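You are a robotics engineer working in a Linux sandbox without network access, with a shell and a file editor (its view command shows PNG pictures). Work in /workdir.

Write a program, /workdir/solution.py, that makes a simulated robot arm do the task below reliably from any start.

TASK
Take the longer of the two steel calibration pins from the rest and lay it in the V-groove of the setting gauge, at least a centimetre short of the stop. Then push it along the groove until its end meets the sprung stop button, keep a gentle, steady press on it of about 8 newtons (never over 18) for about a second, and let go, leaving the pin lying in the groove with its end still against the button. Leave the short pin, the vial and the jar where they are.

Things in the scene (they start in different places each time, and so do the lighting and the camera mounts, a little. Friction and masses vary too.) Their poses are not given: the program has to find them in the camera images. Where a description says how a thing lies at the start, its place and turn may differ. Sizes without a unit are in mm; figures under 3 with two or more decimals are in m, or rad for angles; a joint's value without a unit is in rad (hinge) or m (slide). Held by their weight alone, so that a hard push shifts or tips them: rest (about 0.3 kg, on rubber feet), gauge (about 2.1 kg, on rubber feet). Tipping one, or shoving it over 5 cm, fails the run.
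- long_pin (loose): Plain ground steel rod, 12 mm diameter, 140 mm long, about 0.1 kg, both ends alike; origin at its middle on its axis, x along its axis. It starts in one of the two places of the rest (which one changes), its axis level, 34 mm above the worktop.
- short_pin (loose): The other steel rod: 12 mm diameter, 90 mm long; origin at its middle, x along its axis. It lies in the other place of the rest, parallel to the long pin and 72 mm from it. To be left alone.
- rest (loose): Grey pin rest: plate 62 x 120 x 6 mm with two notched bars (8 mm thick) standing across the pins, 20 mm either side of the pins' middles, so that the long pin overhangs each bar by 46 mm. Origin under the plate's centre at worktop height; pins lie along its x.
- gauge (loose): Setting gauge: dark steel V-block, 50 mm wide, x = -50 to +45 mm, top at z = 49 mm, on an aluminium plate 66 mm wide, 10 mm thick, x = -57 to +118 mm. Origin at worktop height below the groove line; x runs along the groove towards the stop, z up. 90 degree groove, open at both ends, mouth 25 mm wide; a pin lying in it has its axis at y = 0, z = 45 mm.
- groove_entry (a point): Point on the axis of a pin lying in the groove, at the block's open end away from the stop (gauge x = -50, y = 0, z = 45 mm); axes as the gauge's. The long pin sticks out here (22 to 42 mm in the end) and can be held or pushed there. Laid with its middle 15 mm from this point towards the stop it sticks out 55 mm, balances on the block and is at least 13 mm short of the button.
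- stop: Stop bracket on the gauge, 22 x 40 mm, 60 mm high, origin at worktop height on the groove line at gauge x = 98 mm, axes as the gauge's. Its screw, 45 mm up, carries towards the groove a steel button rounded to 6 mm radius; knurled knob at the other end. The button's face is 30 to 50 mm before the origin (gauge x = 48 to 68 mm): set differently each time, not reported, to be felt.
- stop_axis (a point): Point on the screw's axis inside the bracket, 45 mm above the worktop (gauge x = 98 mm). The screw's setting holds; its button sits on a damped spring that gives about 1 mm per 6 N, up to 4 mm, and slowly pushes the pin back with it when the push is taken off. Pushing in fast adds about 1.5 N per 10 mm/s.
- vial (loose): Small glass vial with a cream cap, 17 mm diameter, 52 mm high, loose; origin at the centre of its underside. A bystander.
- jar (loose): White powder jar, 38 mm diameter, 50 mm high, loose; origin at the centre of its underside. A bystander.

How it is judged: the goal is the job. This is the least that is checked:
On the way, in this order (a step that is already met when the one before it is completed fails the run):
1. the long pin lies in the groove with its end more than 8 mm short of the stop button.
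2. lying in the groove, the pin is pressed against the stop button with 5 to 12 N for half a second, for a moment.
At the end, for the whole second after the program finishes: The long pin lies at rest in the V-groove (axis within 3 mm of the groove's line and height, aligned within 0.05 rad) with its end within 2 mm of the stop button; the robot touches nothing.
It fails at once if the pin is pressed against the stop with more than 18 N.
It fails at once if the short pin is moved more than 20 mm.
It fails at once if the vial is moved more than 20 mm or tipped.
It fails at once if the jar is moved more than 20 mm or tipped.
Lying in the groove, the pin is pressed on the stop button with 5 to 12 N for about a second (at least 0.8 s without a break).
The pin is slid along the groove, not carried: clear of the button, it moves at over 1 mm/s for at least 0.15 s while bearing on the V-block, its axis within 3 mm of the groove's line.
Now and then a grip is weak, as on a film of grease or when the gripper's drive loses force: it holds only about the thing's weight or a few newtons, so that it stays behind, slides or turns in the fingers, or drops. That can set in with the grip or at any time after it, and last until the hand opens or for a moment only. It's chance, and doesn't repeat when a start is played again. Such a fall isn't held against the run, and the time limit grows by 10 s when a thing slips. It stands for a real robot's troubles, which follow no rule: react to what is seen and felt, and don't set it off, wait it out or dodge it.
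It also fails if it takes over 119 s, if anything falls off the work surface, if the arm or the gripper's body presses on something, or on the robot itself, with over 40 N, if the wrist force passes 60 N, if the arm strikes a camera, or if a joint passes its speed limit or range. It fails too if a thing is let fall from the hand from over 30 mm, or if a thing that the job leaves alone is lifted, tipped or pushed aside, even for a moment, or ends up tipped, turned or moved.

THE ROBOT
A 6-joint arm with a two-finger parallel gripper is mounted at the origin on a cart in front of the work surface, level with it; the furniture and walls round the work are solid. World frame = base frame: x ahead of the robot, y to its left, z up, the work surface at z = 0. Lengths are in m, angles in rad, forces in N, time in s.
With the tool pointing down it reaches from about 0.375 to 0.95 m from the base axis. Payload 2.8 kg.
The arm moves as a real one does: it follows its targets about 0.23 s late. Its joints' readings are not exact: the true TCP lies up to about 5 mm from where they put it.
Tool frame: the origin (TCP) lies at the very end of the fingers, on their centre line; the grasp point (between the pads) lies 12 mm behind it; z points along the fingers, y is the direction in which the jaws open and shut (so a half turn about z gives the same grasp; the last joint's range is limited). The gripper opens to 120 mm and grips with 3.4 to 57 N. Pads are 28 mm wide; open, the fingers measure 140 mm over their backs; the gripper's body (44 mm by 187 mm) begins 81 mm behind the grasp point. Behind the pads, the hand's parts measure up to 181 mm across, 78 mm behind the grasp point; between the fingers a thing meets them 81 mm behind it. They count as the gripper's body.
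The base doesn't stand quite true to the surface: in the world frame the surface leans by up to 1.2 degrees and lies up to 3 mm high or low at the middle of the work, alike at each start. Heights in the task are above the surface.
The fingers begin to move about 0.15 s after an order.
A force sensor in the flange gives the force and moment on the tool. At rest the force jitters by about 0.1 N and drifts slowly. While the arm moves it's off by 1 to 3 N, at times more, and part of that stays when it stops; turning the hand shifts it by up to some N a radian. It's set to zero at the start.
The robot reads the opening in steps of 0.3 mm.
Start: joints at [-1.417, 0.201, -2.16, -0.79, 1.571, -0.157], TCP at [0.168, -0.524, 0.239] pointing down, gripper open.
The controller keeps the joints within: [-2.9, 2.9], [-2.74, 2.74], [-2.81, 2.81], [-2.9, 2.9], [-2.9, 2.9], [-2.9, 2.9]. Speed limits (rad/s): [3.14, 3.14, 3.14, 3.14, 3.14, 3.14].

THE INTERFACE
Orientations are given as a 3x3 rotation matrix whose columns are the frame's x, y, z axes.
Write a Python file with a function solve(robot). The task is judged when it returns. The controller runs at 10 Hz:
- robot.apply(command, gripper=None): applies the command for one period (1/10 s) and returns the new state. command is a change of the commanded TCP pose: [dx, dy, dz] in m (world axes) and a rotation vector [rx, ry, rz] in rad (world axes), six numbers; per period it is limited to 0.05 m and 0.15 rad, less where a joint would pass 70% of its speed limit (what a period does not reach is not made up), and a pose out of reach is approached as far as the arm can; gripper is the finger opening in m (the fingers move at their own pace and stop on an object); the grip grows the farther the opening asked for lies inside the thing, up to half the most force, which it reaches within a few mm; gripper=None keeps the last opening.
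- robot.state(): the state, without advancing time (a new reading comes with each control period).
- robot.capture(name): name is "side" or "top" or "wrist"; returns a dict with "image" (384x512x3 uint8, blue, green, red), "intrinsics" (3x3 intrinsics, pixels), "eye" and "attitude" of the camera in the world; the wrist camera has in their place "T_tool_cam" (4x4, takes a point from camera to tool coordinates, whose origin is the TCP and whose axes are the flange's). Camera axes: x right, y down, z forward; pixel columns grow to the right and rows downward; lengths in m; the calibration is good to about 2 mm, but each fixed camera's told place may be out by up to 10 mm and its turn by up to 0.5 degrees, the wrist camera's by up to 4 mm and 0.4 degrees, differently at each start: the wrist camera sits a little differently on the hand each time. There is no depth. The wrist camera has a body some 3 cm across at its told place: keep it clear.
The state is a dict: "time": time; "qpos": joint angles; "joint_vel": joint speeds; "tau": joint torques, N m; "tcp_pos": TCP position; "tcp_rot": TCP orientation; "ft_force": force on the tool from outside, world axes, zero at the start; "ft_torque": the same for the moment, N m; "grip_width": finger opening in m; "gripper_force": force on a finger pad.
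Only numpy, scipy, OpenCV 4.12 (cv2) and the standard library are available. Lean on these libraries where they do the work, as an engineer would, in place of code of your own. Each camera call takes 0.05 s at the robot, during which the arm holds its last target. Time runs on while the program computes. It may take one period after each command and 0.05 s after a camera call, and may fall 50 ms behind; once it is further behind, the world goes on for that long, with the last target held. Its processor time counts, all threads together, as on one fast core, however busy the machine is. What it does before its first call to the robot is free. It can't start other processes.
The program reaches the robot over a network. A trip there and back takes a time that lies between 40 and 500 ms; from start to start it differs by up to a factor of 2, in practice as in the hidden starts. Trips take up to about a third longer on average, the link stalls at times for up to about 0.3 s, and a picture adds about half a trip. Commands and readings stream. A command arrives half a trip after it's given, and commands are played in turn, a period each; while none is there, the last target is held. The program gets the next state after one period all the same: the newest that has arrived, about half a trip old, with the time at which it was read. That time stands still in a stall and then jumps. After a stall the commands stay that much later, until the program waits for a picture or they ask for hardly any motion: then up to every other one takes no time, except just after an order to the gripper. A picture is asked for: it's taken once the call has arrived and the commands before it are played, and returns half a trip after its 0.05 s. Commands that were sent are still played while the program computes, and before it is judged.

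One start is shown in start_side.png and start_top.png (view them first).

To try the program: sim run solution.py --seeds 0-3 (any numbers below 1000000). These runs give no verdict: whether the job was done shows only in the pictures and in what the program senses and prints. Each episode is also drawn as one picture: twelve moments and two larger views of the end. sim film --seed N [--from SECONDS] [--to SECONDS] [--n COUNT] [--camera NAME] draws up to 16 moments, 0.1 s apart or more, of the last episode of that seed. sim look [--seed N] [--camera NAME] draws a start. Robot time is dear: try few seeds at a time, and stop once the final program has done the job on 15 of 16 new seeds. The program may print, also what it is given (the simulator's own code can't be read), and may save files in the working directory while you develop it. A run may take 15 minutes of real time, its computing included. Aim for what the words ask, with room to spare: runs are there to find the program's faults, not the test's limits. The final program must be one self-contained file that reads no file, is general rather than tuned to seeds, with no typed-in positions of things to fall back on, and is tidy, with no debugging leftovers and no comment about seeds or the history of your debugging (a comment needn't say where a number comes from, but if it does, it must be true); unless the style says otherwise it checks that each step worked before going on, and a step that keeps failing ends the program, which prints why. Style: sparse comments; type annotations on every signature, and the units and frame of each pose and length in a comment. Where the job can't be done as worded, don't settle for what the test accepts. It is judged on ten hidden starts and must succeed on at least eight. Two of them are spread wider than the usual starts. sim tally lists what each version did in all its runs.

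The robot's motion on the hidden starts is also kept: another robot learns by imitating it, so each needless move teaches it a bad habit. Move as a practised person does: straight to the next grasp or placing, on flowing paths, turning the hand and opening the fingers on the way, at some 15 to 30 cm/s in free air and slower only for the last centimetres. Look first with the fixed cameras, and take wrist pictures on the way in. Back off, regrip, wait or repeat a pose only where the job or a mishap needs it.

View /workdir/start_side.png

View /workdir/start_top.png

```bash
cd /workdir; ls -la; sim --help; sim run --help; sim look --help; sim film --help; python -V; nproc
```

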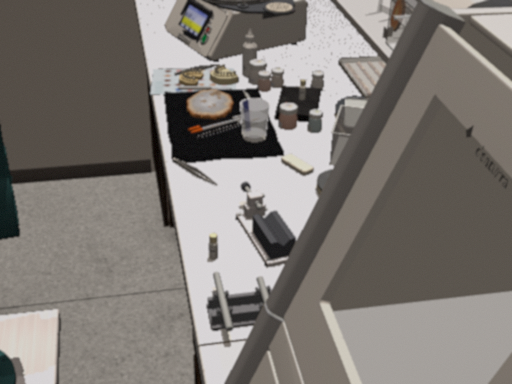

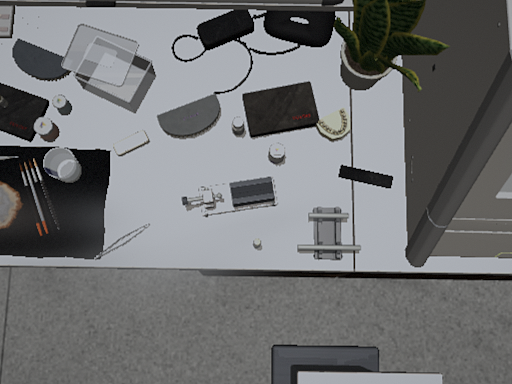

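```text
total 544
drwxr-xr-x  3 agent agent   4096 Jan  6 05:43 .
drwxr-xr-x 23 root  root    4096 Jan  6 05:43 ..
drwxr-xr-x  2 agent agent   4096 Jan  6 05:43 pics
-rw-r--r--  1 agent agent 271452 Jan  1  1970 start_side.png
-rw-r--r--  1 agent agent 268651 Jan  1  1970 start_top.png
usage: sim [-h] {run,look,film,tally} ...

positional arguments:
  {run,look,film,tally}

options:
  -h, --help            show this help message and exit
usage: sim run [-h] [--seeds SEEDS] [--film] program

positional arguments:
  program

options:
  -h, --help     show this help message and exit
  --seeds SEEDS
  --film
usage: sim look [-h] [--seed SEED] [--camera CAMERA]

options:
  -h, --help       show this help message and exit
  --seed SEED
  --camera CAMERA
usage: sim film [-h] [--seed SEED] [--from START] [--to STOP] [--n N]
                [--camera CAMERA]

options:
  -h, --help       show this help message and exit
  --seed SEED
  --from START
  --to STOP
  --n N
  --camera CAMERA
Python 3.13.15
4
```

```bash
cd /workdir; for s in 0 1 2 3; do sim look --seed $s; done; sim look --seed 0 --camera wrist; ls pics; sim tally
```

```text
picture: /workdir/pics/look_1.png
picture: /workdir/pics/look_2.png
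picture: /workdir/pics/look_3.png
picture: /workdir/pics/look_4.png
picture: /workdir/pics/look_5.png
look_1.png
look_2.png
look_3.png
look_4.png
look_5.png
no runs yet
```

View /workdir/pics/look_1.png

View /workdir/pics/look_2.png

View /workdir/pics/look_3.png

View /workdir/pics/look_5.png

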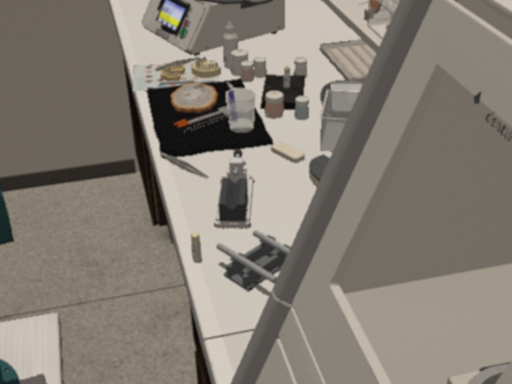

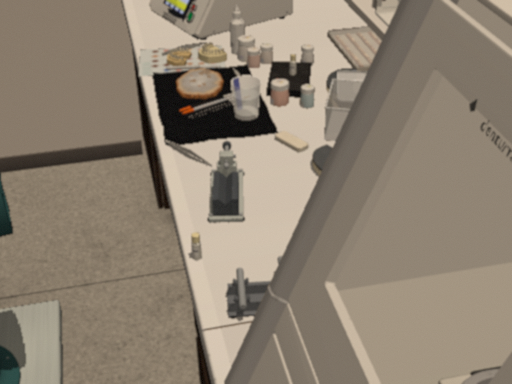

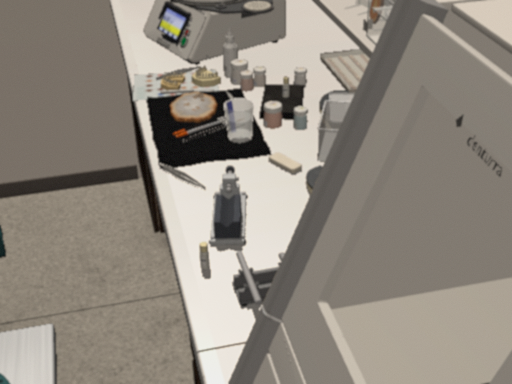

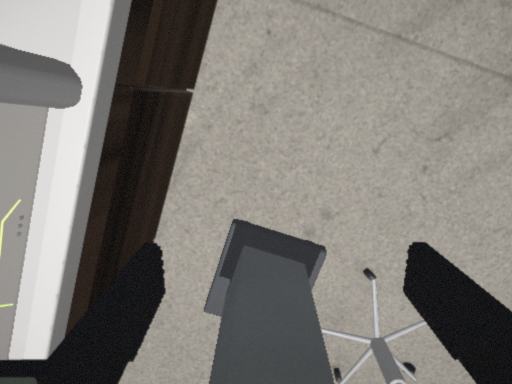

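```bash
cd /workdir; mkdir -p d; cat > cap.py <<'E'
import pickle, time, numpy as np, os
def solve(robot):
    o={'s':robot.state()}
    for n in ('top','side','wrist'):
        o[n]=robot.capture(n); print(n, robot.state()['time'])
    k=len([f for f in os.listdir('d') if f.startswith('cap')])
    pickle.dump(o,open(f'd/cap_{time.time_ns()}.pkl','wb'))
    np.set_printoptions(precision=4,suppress=True)
    for n in ('top','wrist'):
        print({a:b for a,b in o[n].items() if a!='image'})
    print(o['s'])
E
time sim run cap.py --seeds 0-1; ls d
```

```bash
cd /workdir; for s in 0 1 2 3 4 5 6 7 8 9 10 11; do sim look --seed $s --camera top; done
```

```text
seed 0: ran (2.79 s)
  peaks (forces smoothed over 0.04 s; joint_speed as a share of its limit): {'wrist_N': 0.25, 'joint_speed': 0.0}
  printed:
    top 0.35
    side 0.8417
    wrist 1.35
    {'intrinsics': array([[593.2401,   0.    , 243.8244],
           [  0.    , 593.2401, 190.9959],
           [  0.    ,   0.    ,   1.    ]]), 'eye': array([0.2987, 0.2758, 1.3508]), 'attitude': array([[-0.0074, -0.9827,  0.1851],
           [-0.9999,  0.0087,  0.006 ],
           [-0.0075, -0.185 , -0.9827]])}
    {'intrinsics': array([[354.466 ,   0.    , 257.2577],
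           [  0.    , 354.466 , 201.3355],
           [  0.    ,   0.    ,   1.    ]]), 'T_tool_cam': array([[ 0.0003, -0.9583, -0.2857,  0.0799],
           [ 1.    ,  0.    ,  0.0009, -0.0123],
           [-0.0008, -0.2857,  0.9583, -0.1617],
           [ 0.    ,  0.    ,  0.    ,  1.    ]])}
    {'time': 0.0, 'qpos': array([-1.4175,  0.201 , -2.167 , -0.7857,  1.5707, -0.1574]), 'joint_vel': array([-0.0002,  0.0001, -0.0011, -0.0006, -0.0009, -0.0001]), 'tau': array([  0.2925, -41.0288,  15.2764,  -3.8236,   0.0243,   0.0113]), 'tcp_pos': array([ 0.1675, -0.5193,  0.2344]), 'tcp_rot': array([[ 0.3057, -0.9521, -0.0019],
           [-0.9521, -0.3057,  0.0113],
           [-0.0113, -0.0017, -0.9999]]), 'ft_force': array([0., 0., 0.]), 'ft_torque': array([-0.0001, -0.0007,  0.0005]), 'gripper_force': 0.0, 'grip_width': 0.12002000000000002}
seed 1: ran (3.18 s)
  peaks (forces smoothed over 0.04 s; joint_speed as a share of its limit): {'wrist_N': 0.25, 'joint_speed': 0.0}
  printed:
    top 0.4417
    side 1.0667
    wrist 1.6917
    {'intrinsics': array([[593.2401,   0.    , 243.8244],
           [  0.    , 593.2401, 190.9959],
           [  0.    ,   0.    ,   1.    ]]), 'eye': array([0.2934, 0.2667, 1.3432]), 'attitude': array([[-0.0189, -0.9867,  0.1613],
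           [-0.9998,  0.0199,  0.0042],
           [-0.0073, -0.1612, -0.9869]])}
    {'intrinsics': array([[354.466 ,   0.    , 257.2577],
           [  0.    , 354.466 , 201.3355],
           [  0.    ,   0.    ,   1.    ]]), 'T_tool_cam': array([[ 0.0003, -0.9583, -0.2857,  0.0799],
           [ 1.    ,  0.    ,  0.0009, -0.0123],
           [-0.0008, -0.2857,  0.9583, -0.1617],
           [ 0.    ,  0.    ,  0.    ,  1.    ]])}
    {'time': 0.0, 'qpos': array([-1.4175,  0.201 , -2.167 , -0.7857,  1.5707, -0.1574]), 'joint_vel': array([-0.0008,  0.0005, -0.001 , -0.0003,  0.0005,  0.0006]), 'tau': array([  0.2986, -41.0659,  15.2904,  -3.8194,   0.0555,   0.0263]), 'tcp_pos': array([ 0.1675, -0.5193,  0.2344]), 'tcp_rot': array([[ 0.3057, -0.9521, -0.0019],
           [-0.9521, -0.3057,  0.0113],
           [-0.0113, -0.0017, -0.9999]]), 'ft_force': array([0., 0., 0.]), 'ft_torque': array([0.0087, 0.0058, 0.0033]), 'gripper_force': 0.0, 'grip_width': 0.12002000000000002}
2 run
cap_1799214280222220777.pkl
cap_1799214280586858106.pkl

real	0m4.618s
user	0m0.024s
sys	0m0.011s
```

```text
picture: /workdir/pics/look_6.png
picture: /workdir/pics/look_7.png
picture: /workdir/pics/look_8.png
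picture: /workdir/pics/look_9.png
picture: /workdir/pics/look_10.png
picture: /workdir/pics/look_11.png
picture: /workdir/pics/look_12.png
picture: /workdir/pics/look_13.png
picture: /workdir/pics/look_14.png
picture: /workdir/pics/look_15.png
picture: /workdir/pics/look_16.png
picture: /workdir/pics/look_17.png
```

```bash
cd /workdir; python -c "
import cv2,numpy as np
ims=[cv2.imread(f'pics/look_{i}.png') for i in range(6,18)]
print(ims[0].shape)
c=[cv2.resize(i[90:300,130:420],None,fx=2,fy=2,interpolation=cv2.INTER_CUBIC) for i in ims]
cv2.imwrite('m.png',np.vstack([np.hstack(c[i:i+3]) for i in range(0,12,3)]))
cv2.imwrite('m2.png',cv2.resize(ims[0],None,fx=3,fy=3,interpolation=cv2.INTER_CUBIC))
import pickle,glob
o=pickle.load(open(sorted(glob.glob('d/cap*'))[0],'rb'));print({a:b for a,b in o['side'].items() if a!='image'})
"
```

View /workdir/m.png

View /workdir/m2.png

```text
(384, 512, 3)
{'intrinsics': array([[718.69005205,   0.        , 259.67144876],
       [  0.        , 718.69005205, 212.72569086],
       [  0.        ,   0.        ,   1.        ]]), 'eye': array([ 0.27704218, -0.7952486 ,  0.79272764]), 'attitude': array([[ 0.96695551, -0.17507112,  0.18532985],
       [-0.25148549, -0.53564624,  0.8061254 ],
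       [-0.04185804, -0.82609516, -0.56197392]])}
```

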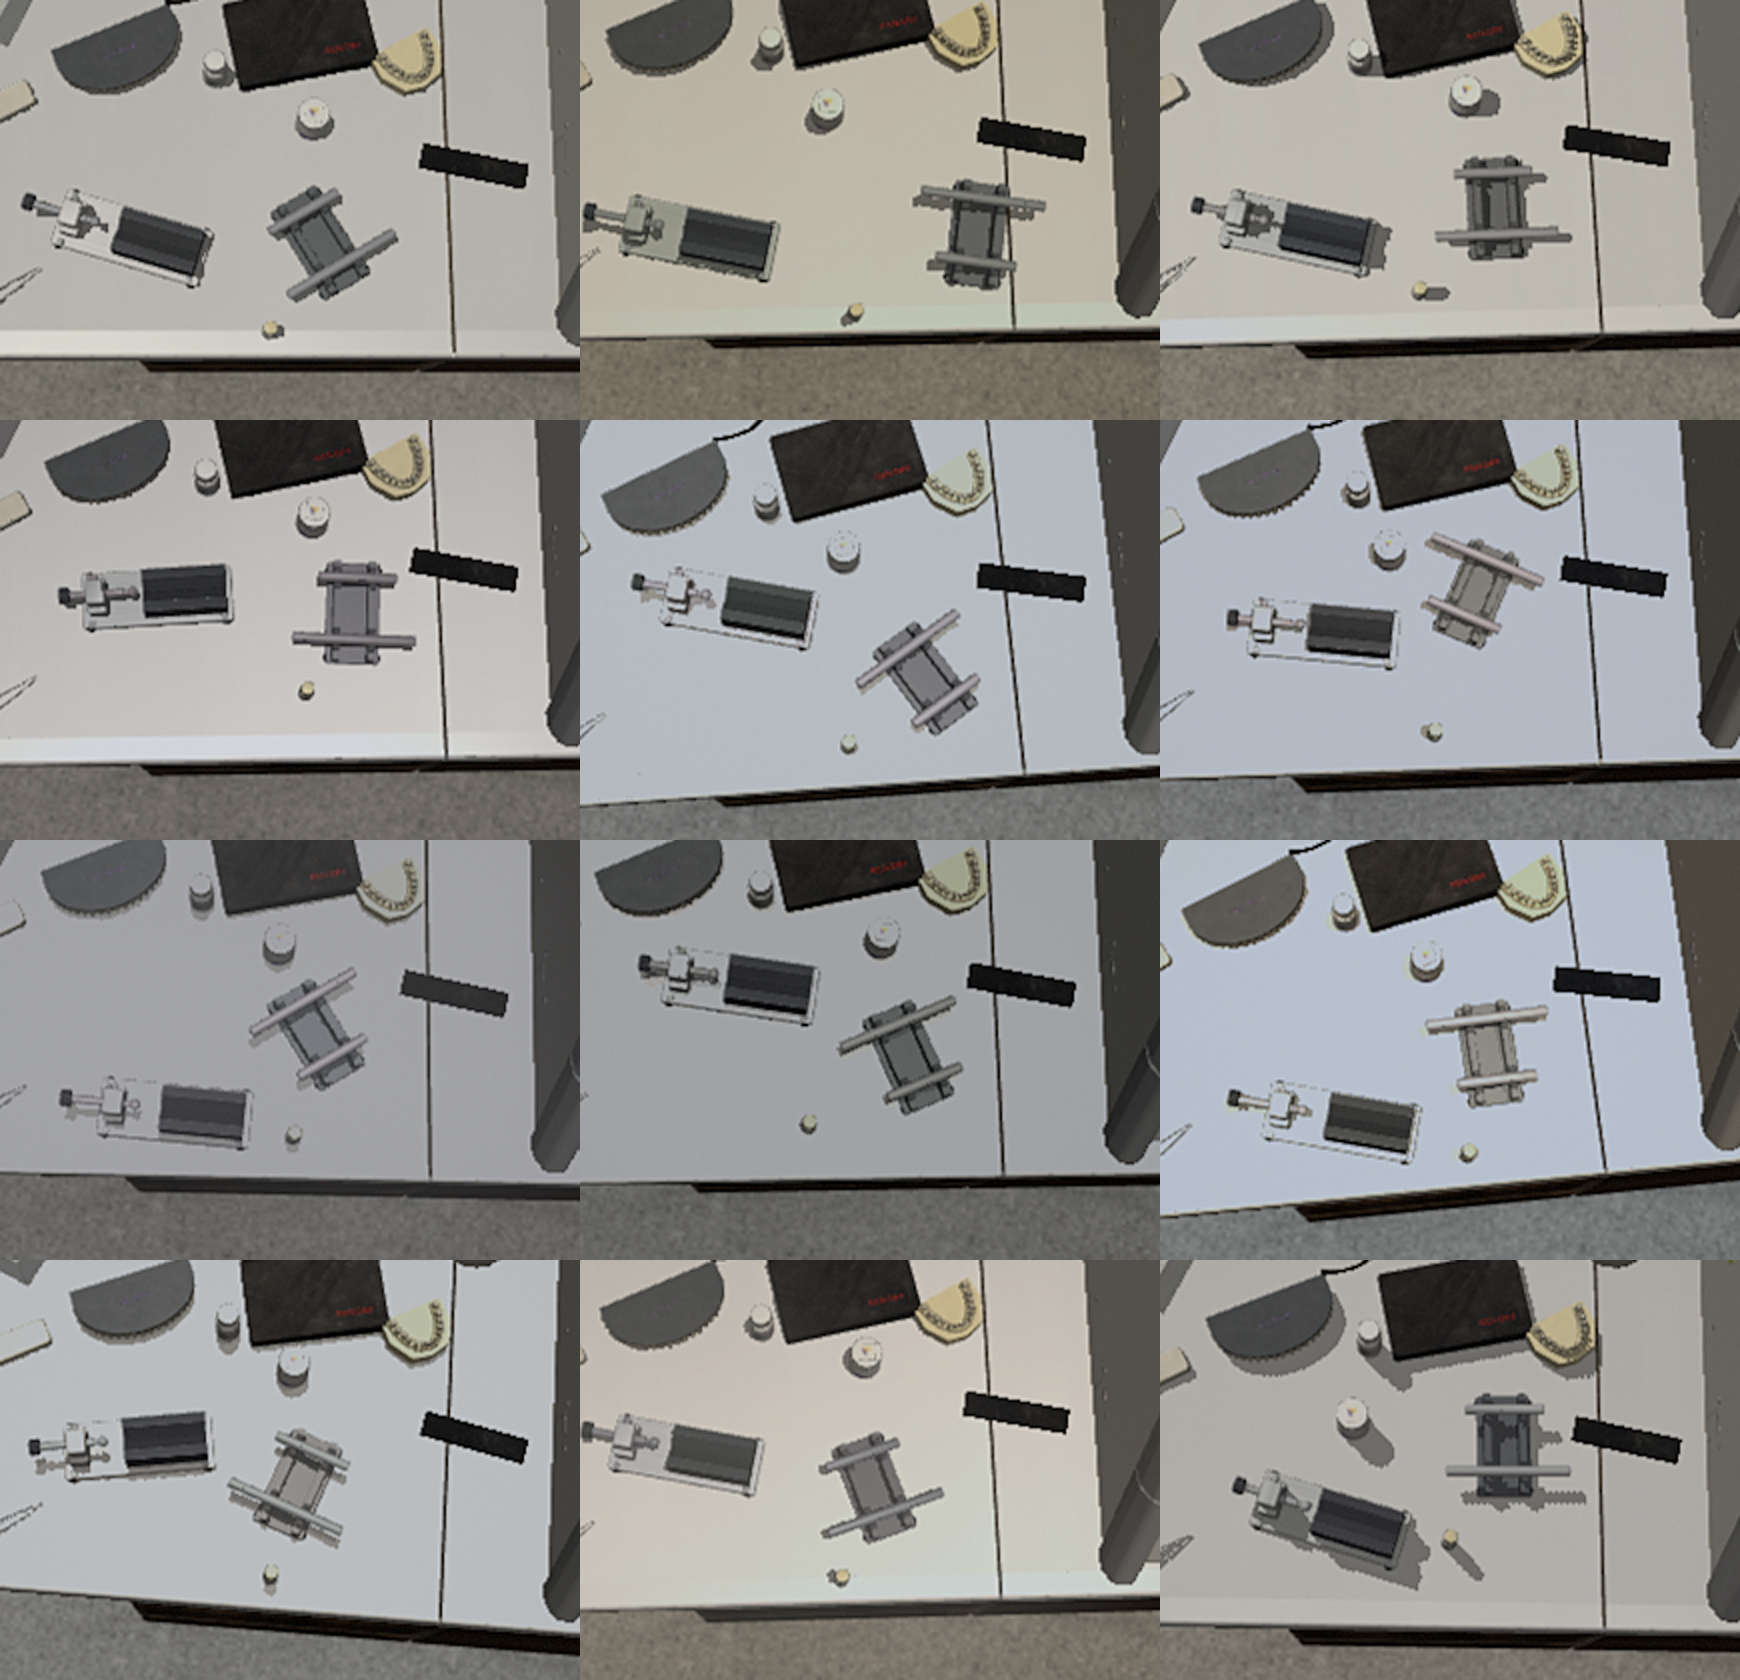

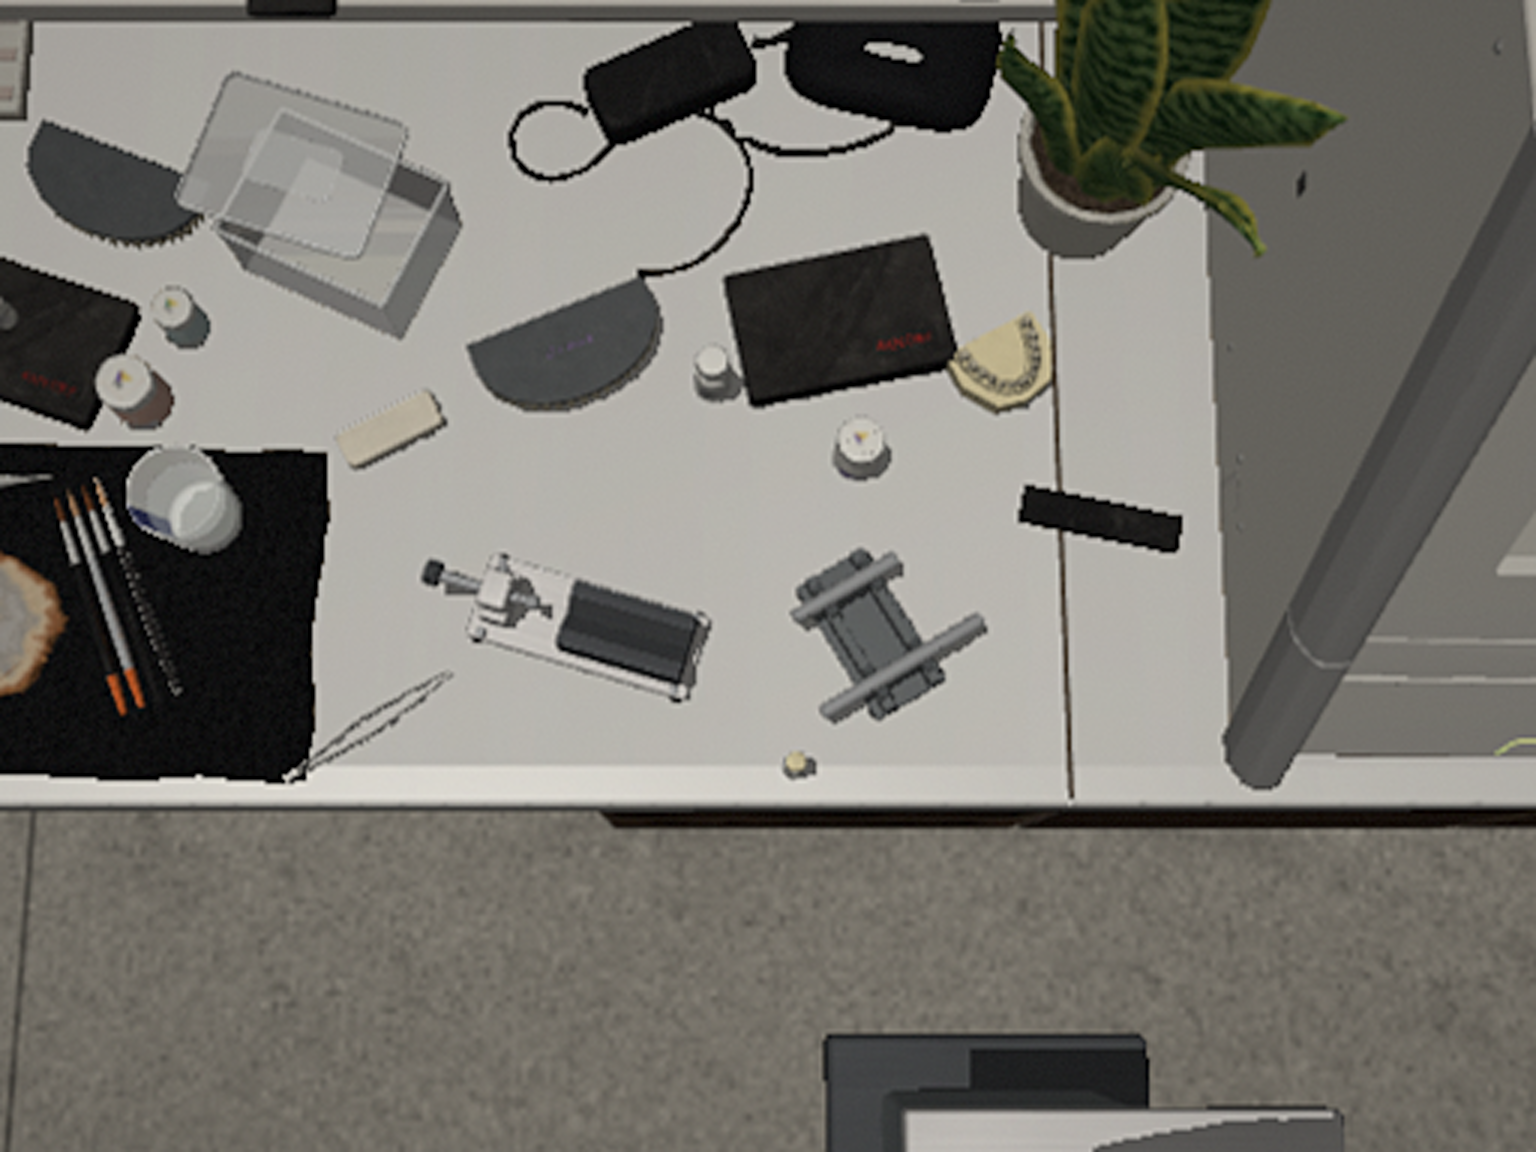

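```bash
cd /workdir; ls pics; sim film --seed 0 --n 2; sim look --seed 0 --camera foo
```

```text
look_1.png
look_10.png
look_11.png
look_12.png
look_13.png
look_14.png
look_15.png
look_16.png
look_17.png
look_2.png
look_3.png
look_4.png
look_5.png
look_6.png
look_7.png
look_8.png
look_9.png
picture: /workdir/pics/part_0_0.png
refused: cameras: side, top, wrist
```

View /workdir/pics/part_0_0.png

```bash
cd /workdir; python -c "
import cv2,numpy as np,pickle,glob
o=pickle.load(open(sorted(glob.glob('d/cap*'))[0],'rb'))
cv2.imwrite('m.png',cv2.resize(np.hstack([o['side']['image'],o['top']['image']]),None,fx=2,fy=2,interpolation=cv2.INTER_CUBIC))
"
```

View /workdir/m.png

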